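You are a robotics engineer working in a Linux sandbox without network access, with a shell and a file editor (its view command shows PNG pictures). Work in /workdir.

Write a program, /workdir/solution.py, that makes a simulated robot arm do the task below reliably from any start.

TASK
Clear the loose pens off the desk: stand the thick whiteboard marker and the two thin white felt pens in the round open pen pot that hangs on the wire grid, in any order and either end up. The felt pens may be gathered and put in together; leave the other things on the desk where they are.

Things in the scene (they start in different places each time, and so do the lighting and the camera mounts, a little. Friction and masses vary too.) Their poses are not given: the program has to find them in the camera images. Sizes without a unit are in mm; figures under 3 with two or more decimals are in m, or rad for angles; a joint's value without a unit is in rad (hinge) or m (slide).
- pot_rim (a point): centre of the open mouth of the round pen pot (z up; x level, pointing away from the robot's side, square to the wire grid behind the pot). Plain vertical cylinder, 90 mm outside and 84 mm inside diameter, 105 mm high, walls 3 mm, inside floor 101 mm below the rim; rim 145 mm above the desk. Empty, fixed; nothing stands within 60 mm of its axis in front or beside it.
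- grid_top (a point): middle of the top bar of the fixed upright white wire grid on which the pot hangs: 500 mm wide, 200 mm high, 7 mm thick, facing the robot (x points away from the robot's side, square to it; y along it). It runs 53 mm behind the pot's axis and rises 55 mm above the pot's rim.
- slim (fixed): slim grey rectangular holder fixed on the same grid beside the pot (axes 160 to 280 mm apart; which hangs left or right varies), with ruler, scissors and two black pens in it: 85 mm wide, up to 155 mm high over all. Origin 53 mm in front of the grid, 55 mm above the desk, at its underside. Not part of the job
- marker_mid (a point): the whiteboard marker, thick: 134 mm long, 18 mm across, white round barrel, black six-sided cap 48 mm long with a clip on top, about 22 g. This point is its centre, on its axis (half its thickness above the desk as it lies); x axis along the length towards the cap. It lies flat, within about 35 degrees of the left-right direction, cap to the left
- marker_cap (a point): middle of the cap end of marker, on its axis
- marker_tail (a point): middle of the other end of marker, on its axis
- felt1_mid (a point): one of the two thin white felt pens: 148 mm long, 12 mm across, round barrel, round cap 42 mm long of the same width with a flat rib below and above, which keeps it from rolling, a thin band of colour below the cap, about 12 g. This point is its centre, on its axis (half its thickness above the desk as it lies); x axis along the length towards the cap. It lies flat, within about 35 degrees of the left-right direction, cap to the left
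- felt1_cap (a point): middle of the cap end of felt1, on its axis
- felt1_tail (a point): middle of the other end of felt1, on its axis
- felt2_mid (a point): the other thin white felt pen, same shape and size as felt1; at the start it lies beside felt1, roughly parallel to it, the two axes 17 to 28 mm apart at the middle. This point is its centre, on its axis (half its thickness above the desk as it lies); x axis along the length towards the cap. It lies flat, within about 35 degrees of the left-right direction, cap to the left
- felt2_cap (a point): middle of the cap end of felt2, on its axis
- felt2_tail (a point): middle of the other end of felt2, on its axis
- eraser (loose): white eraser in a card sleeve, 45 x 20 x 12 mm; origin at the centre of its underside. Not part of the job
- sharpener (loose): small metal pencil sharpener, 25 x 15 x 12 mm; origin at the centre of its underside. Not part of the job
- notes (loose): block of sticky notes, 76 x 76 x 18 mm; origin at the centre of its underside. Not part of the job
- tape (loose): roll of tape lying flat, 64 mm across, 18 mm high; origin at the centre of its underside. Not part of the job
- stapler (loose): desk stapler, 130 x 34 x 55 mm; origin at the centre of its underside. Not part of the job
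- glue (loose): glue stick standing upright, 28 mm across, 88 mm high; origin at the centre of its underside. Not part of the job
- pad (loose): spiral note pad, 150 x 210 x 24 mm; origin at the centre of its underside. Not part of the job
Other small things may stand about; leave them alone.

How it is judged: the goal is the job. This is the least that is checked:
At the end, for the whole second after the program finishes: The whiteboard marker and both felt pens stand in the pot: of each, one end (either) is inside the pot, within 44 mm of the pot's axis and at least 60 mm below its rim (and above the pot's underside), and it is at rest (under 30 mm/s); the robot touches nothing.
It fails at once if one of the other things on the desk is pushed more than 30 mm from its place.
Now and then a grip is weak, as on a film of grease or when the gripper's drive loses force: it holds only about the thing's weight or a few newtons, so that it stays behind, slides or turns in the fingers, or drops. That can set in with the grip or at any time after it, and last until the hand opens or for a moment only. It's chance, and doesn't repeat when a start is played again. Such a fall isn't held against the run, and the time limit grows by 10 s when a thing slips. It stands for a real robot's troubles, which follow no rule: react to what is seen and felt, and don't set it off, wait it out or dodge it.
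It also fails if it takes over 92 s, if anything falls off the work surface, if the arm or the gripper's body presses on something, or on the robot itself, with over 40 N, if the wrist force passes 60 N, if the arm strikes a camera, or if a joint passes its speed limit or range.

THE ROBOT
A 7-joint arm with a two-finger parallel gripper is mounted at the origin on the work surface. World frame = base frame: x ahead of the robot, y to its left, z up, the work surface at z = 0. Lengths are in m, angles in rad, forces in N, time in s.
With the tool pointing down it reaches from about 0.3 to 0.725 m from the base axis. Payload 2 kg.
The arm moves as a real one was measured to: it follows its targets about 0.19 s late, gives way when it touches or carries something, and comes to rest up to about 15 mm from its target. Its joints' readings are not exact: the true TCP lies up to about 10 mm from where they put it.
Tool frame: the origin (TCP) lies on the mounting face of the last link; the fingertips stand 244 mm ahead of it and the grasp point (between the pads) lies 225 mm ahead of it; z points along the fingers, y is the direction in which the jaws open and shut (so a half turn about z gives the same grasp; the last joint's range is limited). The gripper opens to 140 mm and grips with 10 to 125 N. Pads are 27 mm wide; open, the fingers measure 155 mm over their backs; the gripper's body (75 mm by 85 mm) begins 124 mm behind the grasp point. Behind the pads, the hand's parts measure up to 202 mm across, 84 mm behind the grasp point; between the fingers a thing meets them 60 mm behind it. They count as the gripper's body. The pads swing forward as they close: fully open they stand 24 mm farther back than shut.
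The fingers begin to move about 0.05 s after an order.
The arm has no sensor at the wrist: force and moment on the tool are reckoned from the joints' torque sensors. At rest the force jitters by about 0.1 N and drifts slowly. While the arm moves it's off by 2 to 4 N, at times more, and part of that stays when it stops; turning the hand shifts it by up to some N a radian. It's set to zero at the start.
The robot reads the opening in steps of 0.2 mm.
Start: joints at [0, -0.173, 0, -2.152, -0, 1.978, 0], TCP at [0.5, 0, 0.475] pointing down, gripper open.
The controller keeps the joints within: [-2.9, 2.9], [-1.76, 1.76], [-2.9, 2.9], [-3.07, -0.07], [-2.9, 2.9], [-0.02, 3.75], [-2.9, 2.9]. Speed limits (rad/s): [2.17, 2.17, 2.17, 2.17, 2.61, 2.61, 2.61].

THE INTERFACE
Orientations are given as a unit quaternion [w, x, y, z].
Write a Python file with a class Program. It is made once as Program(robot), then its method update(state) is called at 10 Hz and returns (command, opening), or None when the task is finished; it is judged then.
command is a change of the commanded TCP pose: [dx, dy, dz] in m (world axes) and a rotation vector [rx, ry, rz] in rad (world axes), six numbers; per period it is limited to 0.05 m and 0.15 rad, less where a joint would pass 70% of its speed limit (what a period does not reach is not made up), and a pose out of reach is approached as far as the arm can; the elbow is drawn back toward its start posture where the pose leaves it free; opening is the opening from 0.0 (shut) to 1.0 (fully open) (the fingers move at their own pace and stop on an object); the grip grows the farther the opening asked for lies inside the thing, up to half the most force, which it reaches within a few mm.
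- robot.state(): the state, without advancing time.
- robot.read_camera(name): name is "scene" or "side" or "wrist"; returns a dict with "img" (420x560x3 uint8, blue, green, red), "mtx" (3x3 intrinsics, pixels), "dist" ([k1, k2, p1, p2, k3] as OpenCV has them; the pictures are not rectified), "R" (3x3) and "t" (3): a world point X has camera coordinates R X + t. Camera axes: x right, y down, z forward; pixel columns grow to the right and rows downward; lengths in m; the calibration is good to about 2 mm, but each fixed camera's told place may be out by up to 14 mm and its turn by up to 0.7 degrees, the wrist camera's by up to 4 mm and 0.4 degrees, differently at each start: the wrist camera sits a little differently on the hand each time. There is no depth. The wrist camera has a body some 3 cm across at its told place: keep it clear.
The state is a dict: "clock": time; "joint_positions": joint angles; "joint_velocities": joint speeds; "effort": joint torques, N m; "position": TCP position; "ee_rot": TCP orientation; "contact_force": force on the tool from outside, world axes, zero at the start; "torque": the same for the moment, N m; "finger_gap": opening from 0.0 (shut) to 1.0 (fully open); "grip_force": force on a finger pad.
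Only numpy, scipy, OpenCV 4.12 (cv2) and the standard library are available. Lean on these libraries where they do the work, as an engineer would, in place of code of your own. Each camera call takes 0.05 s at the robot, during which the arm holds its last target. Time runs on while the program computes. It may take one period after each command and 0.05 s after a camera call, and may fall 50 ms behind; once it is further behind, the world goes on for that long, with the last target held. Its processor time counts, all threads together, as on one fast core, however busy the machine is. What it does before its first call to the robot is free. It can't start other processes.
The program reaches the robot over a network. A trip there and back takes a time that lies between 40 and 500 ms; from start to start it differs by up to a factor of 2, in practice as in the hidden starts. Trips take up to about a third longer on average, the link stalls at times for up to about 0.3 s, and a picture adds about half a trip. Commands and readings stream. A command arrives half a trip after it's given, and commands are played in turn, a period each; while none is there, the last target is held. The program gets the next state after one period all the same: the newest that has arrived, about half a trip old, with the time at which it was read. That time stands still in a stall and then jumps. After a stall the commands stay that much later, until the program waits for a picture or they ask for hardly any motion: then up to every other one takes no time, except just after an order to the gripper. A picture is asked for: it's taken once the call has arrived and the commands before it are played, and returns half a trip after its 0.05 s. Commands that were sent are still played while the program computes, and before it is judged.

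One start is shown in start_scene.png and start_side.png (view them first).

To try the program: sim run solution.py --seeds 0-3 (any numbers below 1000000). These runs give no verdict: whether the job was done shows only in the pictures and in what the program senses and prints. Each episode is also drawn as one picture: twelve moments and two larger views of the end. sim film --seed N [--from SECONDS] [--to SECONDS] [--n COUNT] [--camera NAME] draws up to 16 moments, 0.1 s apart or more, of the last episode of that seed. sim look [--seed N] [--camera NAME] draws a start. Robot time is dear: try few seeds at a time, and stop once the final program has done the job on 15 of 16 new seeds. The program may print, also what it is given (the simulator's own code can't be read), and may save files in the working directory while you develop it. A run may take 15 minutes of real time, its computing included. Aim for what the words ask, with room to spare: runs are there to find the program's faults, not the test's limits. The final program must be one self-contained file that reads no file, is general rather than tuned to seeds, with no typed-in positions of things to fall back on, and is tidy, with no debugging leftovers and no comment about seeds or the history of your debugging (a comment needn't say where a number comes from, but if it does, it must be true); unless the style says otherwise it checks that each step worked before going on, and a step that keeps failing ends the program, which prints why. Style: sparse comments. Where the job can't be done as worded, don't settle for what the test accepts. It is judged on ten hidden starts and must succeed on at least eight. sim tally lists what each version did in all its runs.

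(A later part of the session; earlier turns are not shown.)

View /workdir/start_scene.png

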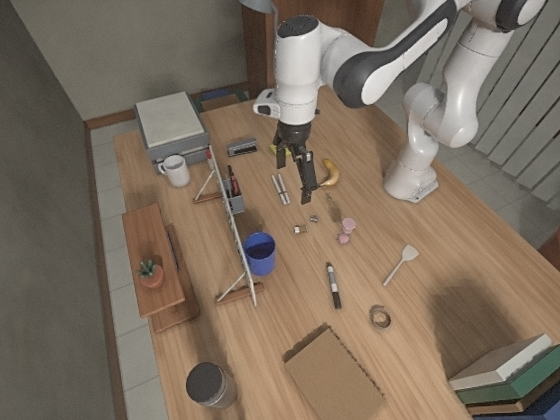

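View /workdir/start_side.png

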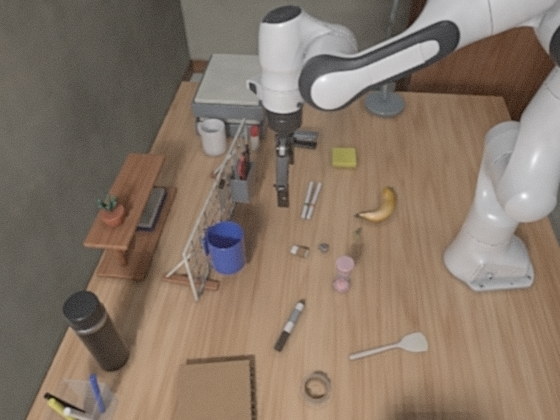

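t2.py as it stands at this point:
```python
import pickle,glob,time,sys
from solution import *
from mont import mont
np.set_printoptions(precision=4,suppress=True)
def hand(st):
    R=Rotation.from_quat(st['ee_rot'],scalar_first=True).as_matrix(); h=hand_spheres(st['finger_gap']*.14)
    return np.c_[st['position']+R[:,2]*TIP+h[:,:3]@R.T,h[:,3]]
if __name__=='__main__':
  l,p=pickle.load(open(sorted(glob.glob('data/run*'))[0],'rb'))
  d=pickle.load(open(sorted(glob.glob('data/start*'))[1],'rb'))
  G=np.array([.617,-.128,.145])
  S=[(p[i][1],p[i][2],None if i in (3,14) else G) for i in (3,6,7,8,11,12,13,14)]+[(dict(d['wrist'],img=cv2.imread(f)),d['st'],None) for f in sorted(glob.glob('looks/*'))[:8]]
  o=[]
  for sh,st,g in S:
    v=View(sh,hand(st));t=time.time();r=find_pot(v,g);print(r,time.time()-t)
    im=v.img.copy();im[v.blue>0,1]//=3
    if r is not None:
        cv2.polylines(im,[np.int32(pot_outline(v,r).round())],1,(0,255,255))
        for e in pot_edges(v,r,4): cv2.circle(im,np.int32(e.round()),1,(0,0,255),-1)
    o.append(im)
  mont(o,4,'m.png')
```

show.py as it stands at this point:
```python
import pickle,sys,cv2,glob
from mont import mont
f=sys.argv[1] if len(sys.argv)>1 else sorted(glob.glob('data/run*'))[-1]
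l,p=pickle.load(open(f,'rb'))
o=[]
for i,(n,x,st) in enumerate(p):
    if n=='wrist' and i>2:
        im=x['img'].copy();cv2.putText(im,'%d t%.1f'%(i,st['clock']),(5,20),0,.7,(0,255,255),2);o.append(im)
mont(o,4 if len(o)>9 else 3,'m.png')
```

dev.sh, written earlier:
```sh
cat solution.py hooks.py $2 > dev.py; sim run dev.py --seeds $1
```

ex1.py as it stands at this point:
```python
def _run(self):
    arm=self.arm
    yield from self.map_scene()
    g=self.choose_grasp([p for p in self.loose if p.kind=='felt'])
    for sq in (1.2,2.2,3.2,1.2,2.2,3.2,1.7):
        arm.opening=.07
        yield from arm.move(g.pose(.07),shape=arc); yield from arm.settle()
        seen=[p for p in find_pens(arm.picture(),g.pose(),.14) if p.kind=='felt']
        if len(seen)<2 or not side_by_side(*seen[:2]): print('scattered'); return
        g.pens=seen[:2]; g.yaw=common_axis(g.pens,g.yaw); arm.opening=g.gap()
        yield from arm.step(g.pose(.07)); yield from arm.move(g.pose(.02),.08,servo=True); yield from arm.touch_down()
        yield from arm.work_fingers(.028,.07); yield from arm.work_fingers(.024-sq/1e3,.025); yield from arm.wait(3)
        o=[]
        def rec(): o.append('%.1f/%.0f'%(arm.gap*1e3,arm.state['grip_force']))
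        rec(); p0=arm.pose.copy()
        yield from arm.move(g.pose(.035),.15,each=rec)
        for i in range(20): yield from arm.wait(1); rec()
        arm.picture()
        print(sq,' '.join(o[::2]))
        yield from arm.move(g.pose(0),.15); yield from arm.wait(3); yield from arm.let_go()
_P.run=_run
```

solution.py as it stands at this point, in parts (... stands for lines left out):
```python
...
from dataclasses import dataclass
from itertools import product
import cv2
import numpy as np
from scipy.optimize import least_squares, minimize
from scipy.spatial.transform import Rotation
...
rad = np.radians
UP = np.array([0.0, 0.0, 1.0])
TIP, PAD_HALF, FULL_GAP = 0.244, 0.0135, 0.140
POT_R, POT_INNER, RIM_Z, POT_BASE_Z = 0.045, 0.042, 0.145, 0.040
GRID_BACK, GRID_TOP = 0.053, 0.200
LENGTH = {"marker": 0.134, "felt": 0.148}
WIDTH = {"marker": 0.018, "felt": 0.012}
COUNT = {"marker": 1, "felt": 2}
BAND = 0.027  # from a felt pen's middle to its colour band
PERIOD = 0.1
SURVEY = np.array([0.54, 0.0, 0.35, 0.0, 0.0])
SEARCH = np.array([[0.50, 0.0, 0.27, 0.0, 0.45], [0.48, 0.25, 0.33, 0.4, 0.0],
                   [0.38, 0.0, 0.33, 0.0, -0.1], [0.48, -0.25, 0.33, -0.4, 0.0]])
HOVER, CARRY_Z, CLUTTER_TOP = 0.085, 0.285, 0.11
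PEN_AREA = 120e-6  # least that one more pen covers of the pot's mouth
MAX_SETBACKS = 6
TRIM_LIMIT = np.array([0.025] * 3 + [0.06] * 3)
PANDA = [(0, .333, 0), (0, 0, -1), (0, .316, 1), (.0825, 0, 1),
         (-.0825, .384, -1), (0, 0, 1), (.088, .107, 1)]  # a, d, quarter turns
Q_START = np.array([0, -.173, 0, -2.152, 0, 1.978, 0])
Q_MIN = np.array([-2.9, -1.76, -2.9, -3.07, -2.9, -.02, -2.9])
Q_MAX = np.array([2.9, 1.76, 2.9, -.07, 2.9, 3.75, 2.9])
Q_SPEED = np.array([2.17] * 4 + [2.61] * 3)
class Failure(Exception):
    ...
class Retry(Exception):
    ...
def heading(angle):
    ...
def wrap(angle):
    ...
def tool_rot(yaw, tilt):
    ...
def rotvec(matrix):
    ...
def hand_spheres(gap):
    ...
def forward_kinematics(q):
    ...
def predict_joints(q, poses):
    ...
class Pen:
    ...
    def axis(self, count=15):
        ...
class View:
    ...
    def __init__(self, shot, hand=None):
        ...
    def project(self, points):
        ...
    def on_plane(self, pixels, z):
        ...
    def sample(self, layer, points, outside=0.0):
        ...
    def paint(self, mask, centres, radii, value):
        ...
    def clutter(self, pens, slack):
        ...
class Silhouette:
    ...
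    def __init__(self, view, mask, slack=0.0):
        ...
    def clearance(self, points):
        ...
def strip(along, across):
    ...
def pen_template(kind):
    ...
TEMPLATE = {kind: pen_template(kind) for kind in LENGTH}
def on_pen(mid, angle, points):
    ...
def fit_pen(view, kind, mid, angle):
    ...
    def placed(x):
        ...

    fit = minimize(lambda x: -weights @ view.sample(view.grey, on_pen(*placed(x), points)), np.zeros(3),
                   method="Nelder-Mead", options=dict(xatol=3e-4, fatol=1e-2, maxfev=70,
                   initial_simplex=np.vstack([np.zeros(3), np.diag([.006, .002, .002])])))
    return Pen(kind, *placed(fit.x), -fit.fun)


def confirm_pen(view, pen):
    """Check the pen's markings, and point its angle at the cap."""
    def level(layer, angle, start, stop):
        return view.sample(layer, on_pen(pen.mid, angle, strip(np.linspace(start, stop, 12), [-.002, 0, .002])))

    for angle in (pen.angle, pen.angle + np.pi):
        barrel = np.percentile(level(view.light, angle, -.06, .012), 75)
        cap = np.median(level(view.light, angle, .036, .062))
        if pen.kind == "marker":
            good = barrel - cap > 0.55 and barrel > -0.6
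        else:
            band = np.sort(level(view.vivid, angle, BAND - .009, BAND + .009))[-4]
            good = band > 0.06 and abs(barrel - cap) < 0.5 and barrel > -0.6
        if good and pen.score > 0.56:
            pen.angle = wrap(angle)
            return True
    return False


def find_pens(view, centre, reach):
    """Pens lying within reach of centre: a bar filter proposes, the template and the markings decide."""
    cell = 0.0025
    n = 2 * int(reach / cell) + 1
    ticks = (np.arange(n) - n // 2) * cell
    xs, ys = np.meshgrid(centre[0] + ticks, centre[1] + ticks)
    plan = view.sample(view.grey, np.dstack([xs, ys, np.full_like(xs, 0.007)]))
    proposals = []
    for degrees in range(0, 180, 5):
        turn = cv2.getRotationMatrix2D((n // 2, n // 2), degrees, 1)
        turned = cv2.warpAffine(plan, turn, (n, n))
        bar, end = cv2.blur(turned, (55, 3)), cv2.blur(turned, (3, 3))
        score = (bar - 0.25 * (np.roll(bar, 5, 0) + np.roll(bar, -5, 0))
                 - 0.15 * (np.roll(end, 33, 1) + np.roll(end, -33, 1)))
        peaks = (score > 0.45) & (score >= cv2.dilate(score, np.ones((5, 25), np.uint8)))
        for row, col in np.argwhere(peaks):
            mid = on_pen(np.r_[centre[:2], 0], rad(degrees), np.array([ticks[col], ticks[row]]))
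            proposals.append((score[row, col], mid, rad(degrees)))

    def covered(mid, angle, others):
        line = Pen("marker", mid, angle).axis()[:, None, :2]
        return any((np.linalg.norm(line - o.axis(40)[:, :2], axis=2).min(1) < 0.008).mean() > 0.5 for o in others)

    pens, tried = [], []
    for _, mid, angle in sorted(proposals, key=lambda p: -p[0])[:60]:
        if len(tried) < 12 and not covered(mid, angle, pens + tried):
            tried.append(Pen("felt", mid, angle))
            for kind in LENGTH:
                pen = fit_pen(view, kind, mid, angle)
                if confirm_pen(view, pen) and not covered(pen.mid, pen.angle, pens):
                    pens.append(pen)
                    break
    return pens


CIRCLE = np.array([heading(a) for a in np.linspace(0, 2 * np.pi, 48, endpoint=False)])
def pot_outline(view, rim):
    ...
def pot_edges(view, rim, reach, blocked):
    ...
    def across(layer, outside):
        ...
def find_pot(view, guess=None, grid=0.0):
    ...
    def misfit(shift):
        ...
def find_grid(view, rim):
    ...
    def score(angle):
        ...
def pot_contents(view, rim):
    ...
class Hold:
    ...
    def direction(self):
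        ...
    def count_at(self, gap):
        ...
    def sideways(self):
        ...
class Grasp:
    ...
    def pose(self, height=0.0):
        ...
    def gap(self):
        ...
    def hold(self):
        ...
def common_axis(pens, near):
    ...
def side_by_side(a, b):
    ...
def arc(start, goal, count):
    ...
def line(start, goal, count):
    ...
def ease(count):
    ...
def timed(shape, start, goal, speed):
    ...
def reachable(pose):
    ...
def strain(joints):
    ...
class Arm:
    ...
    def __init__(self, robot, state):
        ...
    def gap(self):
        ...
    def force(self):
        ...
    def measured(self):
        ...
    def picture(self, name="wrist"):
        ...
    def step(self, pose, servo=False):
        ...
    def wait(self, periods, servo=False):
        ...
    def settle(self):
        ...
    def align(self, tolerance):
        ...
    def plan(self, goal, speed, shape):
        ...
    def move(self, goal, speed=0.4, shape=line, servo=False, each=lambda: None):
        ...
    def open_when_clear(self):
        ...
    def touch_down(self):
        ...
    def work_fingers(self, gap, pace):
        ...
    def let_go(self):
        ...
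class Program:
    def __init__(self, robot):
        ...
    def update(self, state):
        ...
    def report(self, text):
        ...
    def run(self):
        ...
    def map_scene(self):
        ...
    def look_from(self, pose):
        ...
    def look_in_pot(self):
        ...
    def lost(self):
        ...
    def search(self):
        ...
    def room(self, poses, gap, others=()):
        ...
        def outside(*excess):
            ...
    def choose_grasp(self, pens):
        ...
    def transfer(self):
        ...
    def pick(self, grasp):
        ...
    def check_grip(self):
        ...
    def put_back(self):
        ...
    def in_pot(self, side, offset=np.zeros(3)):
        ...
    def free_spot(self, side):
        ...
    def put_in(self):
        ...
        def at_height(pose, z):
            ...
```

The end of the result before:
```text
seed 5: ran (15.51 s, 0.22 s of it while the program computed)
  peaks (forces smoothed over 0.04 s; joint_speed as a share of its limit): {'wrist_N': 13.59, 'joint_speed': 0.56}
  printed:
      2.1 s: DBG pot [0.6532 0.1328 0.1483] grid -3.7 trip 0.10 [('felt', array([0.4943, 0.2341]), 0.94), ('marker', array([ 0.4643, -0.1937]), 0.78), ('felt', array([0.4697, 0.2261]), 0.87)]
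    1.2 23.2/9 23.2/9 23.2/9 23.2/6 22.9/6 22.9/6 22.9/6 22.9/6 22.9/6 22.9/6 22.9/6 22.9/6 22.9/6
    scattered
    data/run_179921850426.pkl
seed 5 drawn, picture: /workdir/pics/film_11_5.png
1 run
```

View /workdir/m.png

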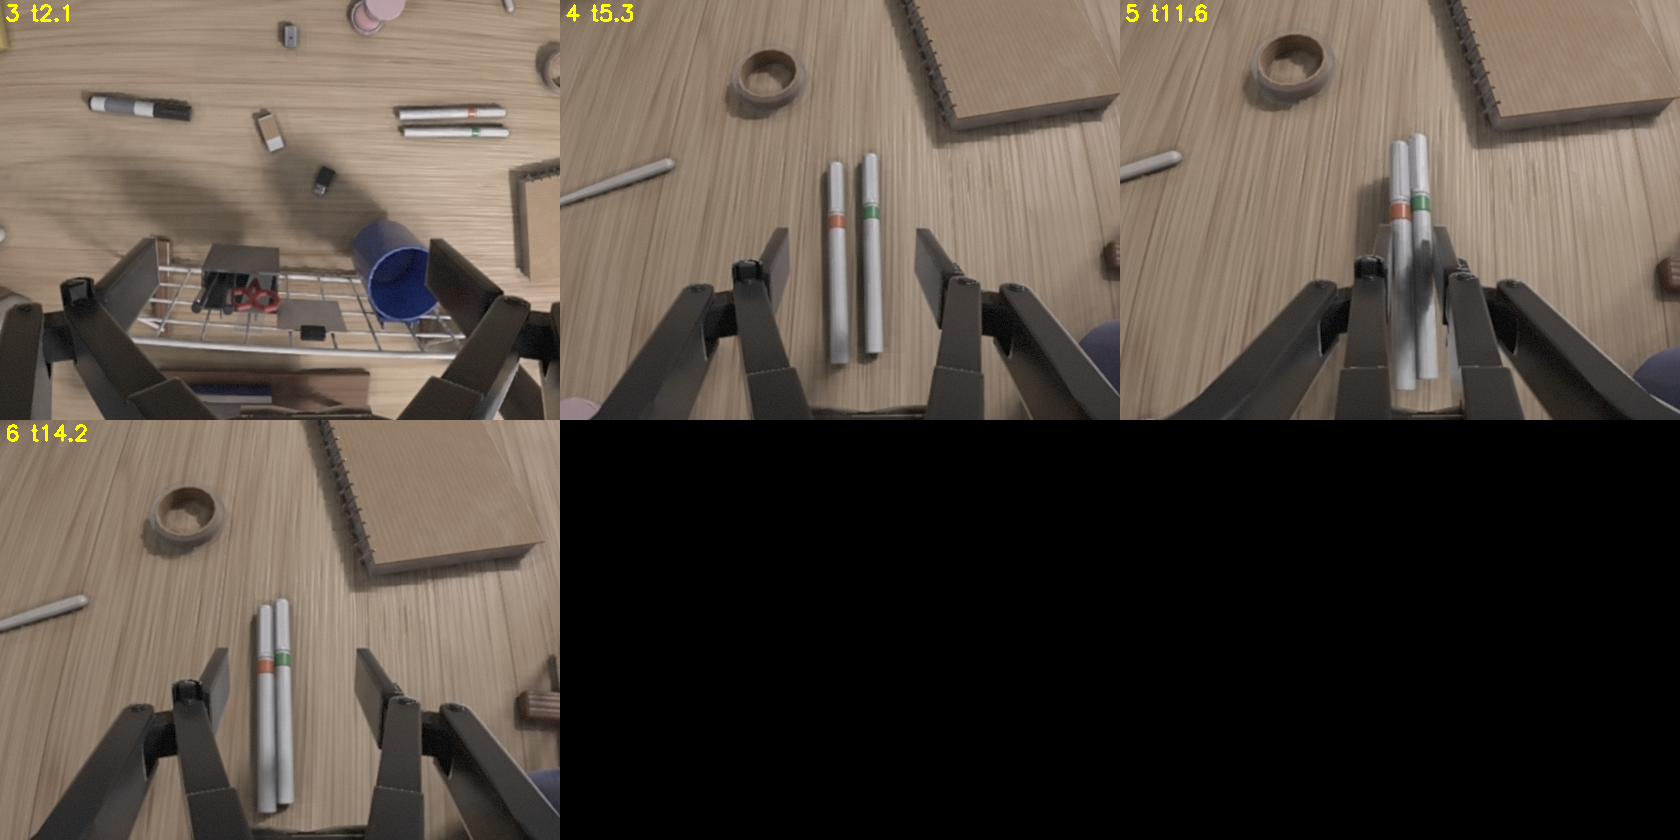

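```bash
cd /workdir; python3 - <<'E'
s=open('solution.py').read()
a=s.index('def confirm_pen');b=s.index('def find_pens')
s=s[:a]+'''def confirm_pen(view, pen):
    """Check the pen's markings, and point its angle at the cap."""
    def along(layer, angle, start, stop):
        return view.sample(layer, on_pen(pen.mid, angle, strip(np.linspace(start, stop, 12), [-.002, 0, .002])))

    for angle in (pen.angle, pen.angle + np.pi):
        tail, label, neck, cap = (np.median(along(view.light, angle, *span)) for span in
                                  ((-.058, -.048), (-.036, -.010), (.003, .013), (.036, .062)))
        if pen.kind == "marker":
            white = min(tail, neck)
            good = white > max(label + 0.12, cap + 0.55, -0.6) and label > cap + 0.1
        else:
            band = np.sort(along(view.vivid, angle, BAND - .009, BAND + .009))[-4]
            good = band > 0.06 and abs(label - cap) < 0.6 and max(label, cap) > -0.5
        if good and pen.score > 0.52:
            pen.angle = wrap(angle)
            return True
    return False


'''+s[b:]
a=s.index('    pens, tried = [], []');b=s.index('CIRCLE =')
s=s[:a]+'''    def attempt(kind, mid, angle):
        pen = fit_pen(view, kind, mid, angle)
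        found = confirm_pen(view, pen) and not covered(pen.mid, pen.angle, pens)
        pens.extend([pen] * found)
        return found

    pens, tried = [], []
    for _, mid, angle in sorted(proposals, key=lambda p: -p[0])[:60]:
        if len(tried) < 12 and not covered(mid, angle, pens + tried):
            tried.append(Pen("felt", mid, angle))
            if not attempt("marker", mid, angle):
                attempt("felt", mid, angle)
    felts = [p for p in pens if p.kind == "felt"]
    if len(felts) == 1:  # the other may lie right against it
        for side in (-1, 1):
            attempt("felt", felts[0].mid + side * 0.013 * heading(felts[0].angle + np.pi / 2), felts[0].angle)
    return pens


'''+s[b:]
s=s.replace("good and pen.score","bool(good) and pen.score").replace("bool(good) and pen.score","good and pen.score")
open('solution.py','w').write(s)
E
cat > t5.py <<'E'
from t2 import *
o=[]
for f in sorted(glob.glob('data/run*'))[int(sys.argv[1]):]:
    l,p=pickle.load(open(f,'rb'));print(f)
    for i,(n,sh,st) in enumerate(p):
        if n!='wrist' or i<3 or st['finger_gap']<.2: continue
        v=View(sh,hand(st));P=find_pens(v,v.on_plane([[280,170]],0)[0],.45)
        print('  ',i,[(q.kind[0],tuple(np.int32(q.mid[:2]*1e3).tolist()),round(float(q.score),2)) for q in P])
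        im=v.img.copy()
        for q in P:
            u=np.int32(v.project(q.axis(2))[0]);cv2.arrowedLine(im,u[0],u[1],(0,0,255) if q.kind=='felt' else (0,255,0),2)
        o.append(cv2.resize(im,None,fx=.45,fy=.45,interpolation=cv2.INTER_AREA))
mont(o[-72:],8,'m.png')
E
python3 t5.py 1 | tail -25
```

View /workdir/m.png

```text
   10 [('f', (480, 212), 0.92), ('f', (338, 284), 0.82)]
   11 [('f', (476, 216), 0.94), ('f', (333, 289), 0.86)]
   13 [('f', (479, 216), 0.9), ('f', (338, 284), 0.82)]
   14 [('f', (474, 221), 0.95), ('f', (333, 289), 0.86)]
   16 []
   17 [('f', (328, 292), 0.87)]
data/run_179921838086.pkl
   3 [('f', (482, -201), 0.9), ('m', (473, 194), 0.8), ('f', (457, -206), 0.83)]
   4 [('m', (471, 201), 0.84)]
   6 [('f', (481, -198), 0.93), ('f', (455, -204), 0.85)]
   7 [('f', (484, -197), 0.96), ('f', (460, -197), 0.85)]
   9 []
   10 []
data/run_179921838112.pkl
   3 [('m', (462, 227), 0.77), ('f', (472, -201), 0.85), ('f', (455, -219), 0.74)]
   4 [('m', (454, 230), 0.84)]
   6 []
   7 [('f', (478, -200), 0.89), ('f', (459, -208), 0.85)]
   8 [('f', (486, -199), 0.86), ('f', (467, -217), 0.77)]
   9 [('f', (490, -192), 0.85), ('f', (470, -207), 0.86)]
   11 [('f', (702, 170), 0.52)]
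data/run_179921850426.pkl
   3 [('f', (494, 234), 0.94), ('m', (464, -193), 0.78), ('f', (469, 226), 0.87)]
   4 [('f', (490, 242), 0.99), ('f', (465, 234), 0.91)]
   6 [('f', (488, 240), 0.75), ('f', (476, 234), 0.65)]
```

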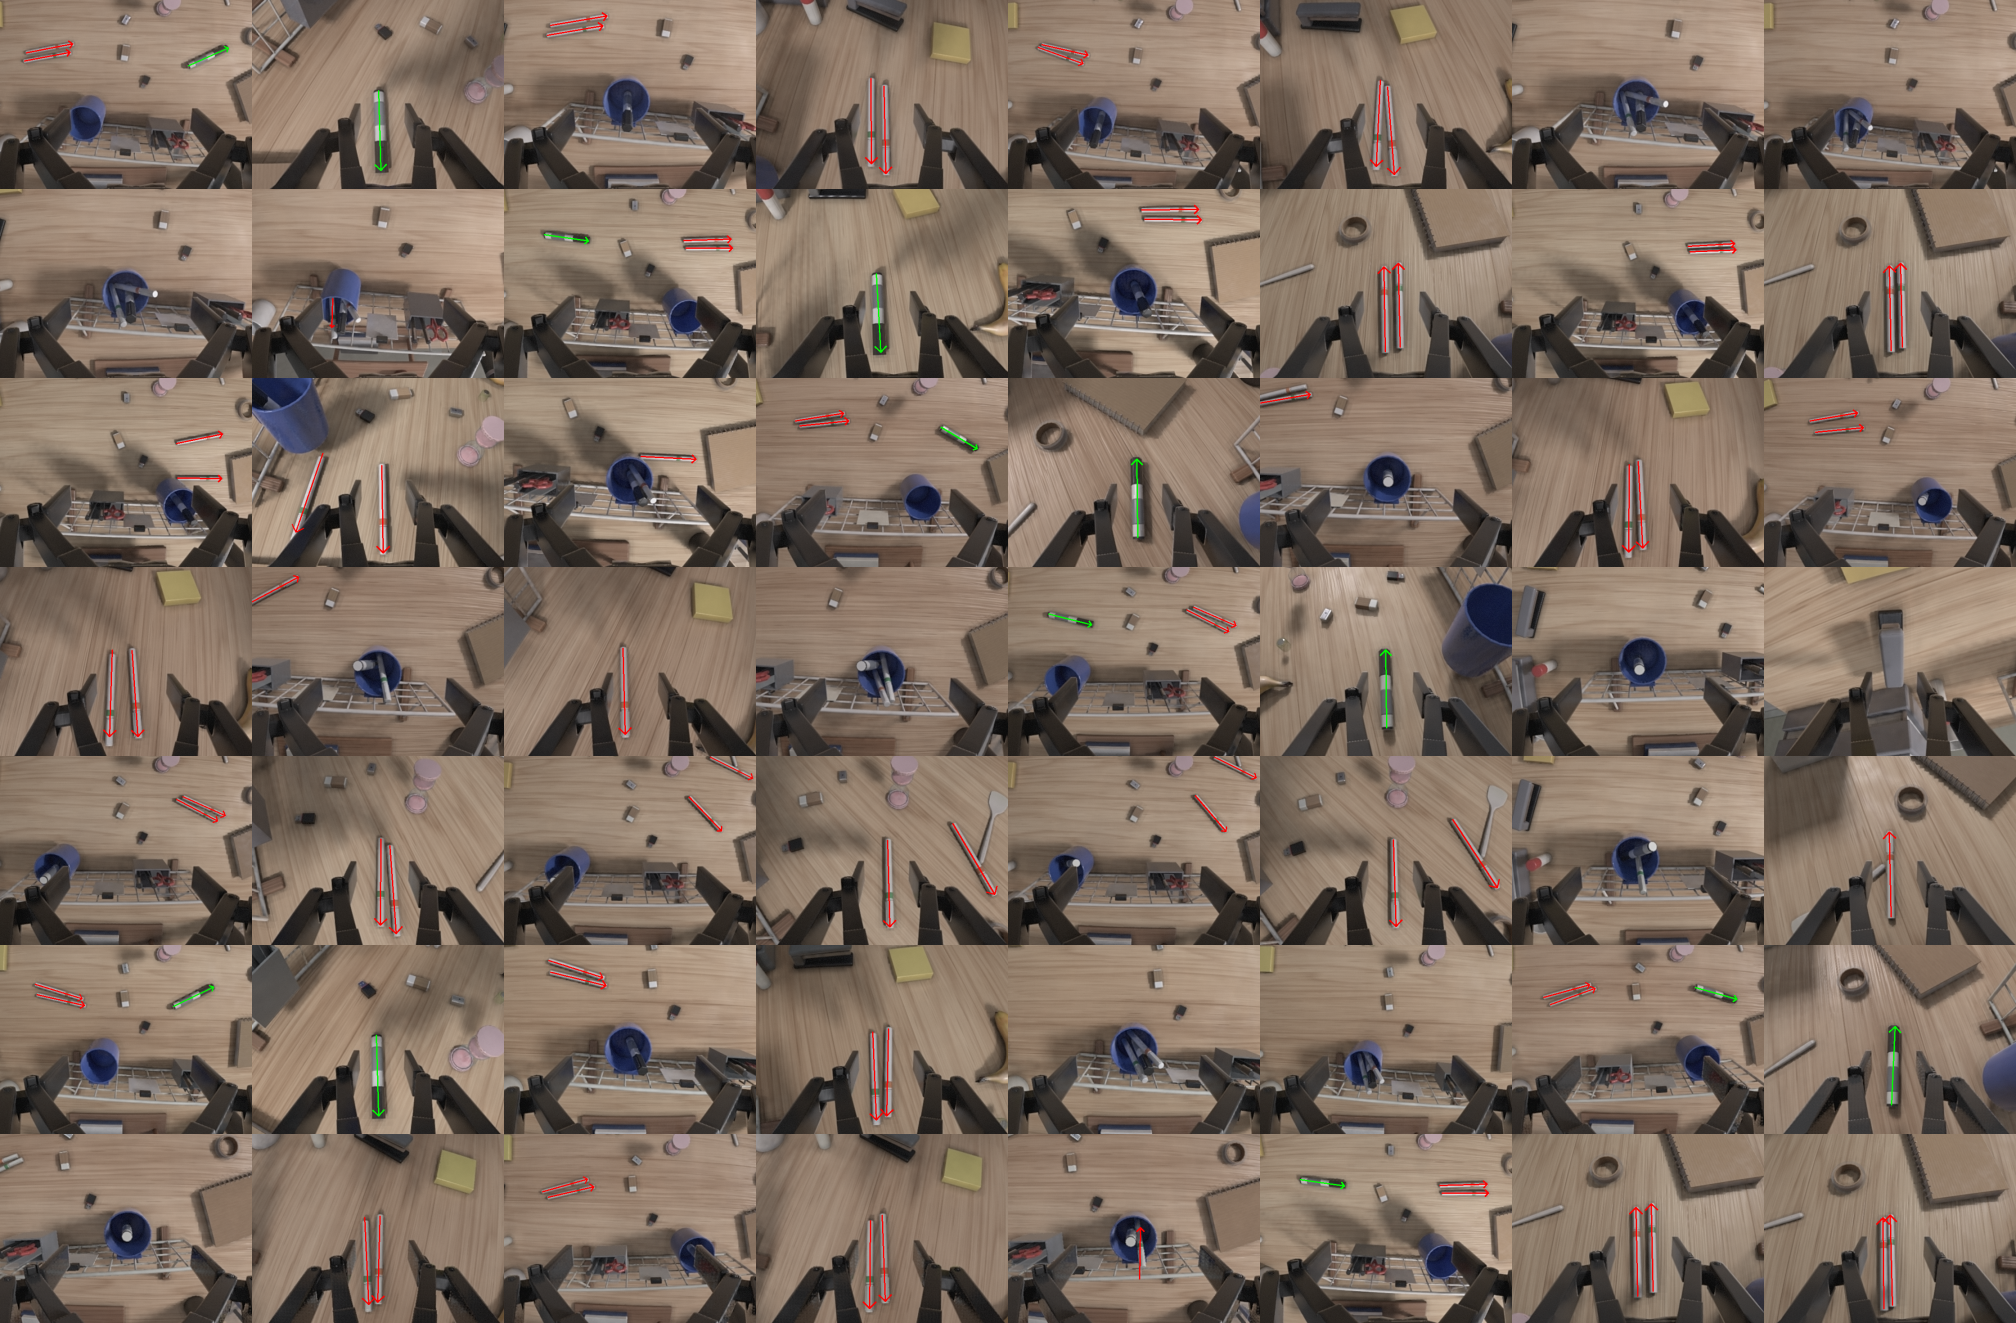

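```bash
cd /workdir; sed -i 's/(1.2,2.2,3.2,1.2,2.2,3.2,1.7)/(2.2,3.0,4.0,2.2,3.0,5.0)/;s/range(20)/range(14)/' ex1.py; sh dev.sh 5 ex1.py; sh dev.sh 8 ex1.py; python3 show.py
```

View /workdir/m.png

```text
seed 5: ran (54.93 s, 0.25 s of it while the program computed)
  peaks (forces smoothed over 0.04 s; joint_speed as a share of its limit): {'wrist_N': 15.25, 'joint_speed': 0.55}
  printed:
      2.1 s: DBG pot [0.6532 0.1328 0.1483] grid -3.7 trip 0.10 [('felt', array([0.4943, 0.2341]), 0.94), ('marker', array([ 0.4643, -0.1937]), 0.78), ('felt', array([0.4697, 0.2261]), 0.87)]
    2.2 22.5/17 22.5/17 22.5/17 22.2/14 22.2/12 22.2/12 22.2/12 22.2/12 22.2/12 22.2/12
    3.0 21.8/24 21.8/24 21.8/23 21.8/20 21.8/19 21.8/19 21.8/19 21.8/19 21.8/19 21.8/19
    4.0 21.1/32 21.1/32 21.1/30 20.9/24 20.9/24 20.9/24 20.9/24 20.9/24 20.9/24 20.9/24
    2.2 22.5/17 22.5/17 22.5/16 22.2/12 22.2/12 22.2/12 22.2/12 22.2/12 22.2/12 22.2/12
    3.0 21.8/23 21.8/23 21.8/22 21.8/18 21.8/18 21.8/18 21.8/18 21.8/18 21.8/18 21.8/18
    5.0 20.4/40 20.4/40 20.4/39 20.2/33 20.2/33 20.2/33 20.2/33 20.2/33 20.2/33 20.2/33
    data/run_179921860732.pkl
seed 5 drawn, picture: /workdir/pics/film_12_5.png
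1 run
seed 8: ran (56.83 s, 0.25 s of it while the program computed)
  peaks (forces smoothed over 0.04 s; joint_speed as a share of its limit): {'wrist_N': 18.19, 'joint_speed': 0.58}
  printed:
      2.2 s: DBG pot [0.6252 0.1496 0.1469] grid 3.7 trip 0.09 [('marker', array([0.4625, 0.2272]), 0.77), ('felt', array([ 0.4726, -0.2018]), 0.85), ('felt', array([ 0.456 , -0.2191]), 0.74)]
    2.2 22.5/17 22.5/17 22.5/16 22.2/12 22.2/12 22.2/12 22.2/12 22.2/12 22.2/12 22.2/12
    3.0 21.8/23 21.8/23 21.8/23 21.8/20 21.6/18 21.6/18 21.6/18 21.6/18 21.6/18 21.6/18
    4.0 21.1/31 21.1/31 21.1/31 21.1/29 20.9/25 20.9/25 20.9/25 20.9/25 20.9/25 20.9/25
    2.2 22.5/17 22.5/17 22.5/16 22.2/14 22.2/14 22.2/14 22.2/14 22.2/14 22.2/14 22.2/14
    3.0 22.0/25 22.0/25 21.8/25 21.8/21 21.1/0 21.1/0 21.1/0 21.1/0 21.1/0 21.1/0
    5.0 20.4/41 20.4/41 20.4/41 20.4/37 19.1/0 19.1/0 19.1/0 19.1/0 19.1/0 19.1/0
    data/run_179921866491.pkl
seed 8 drawn, picture: /workdir/pics/film_13_8.png
1 run
```

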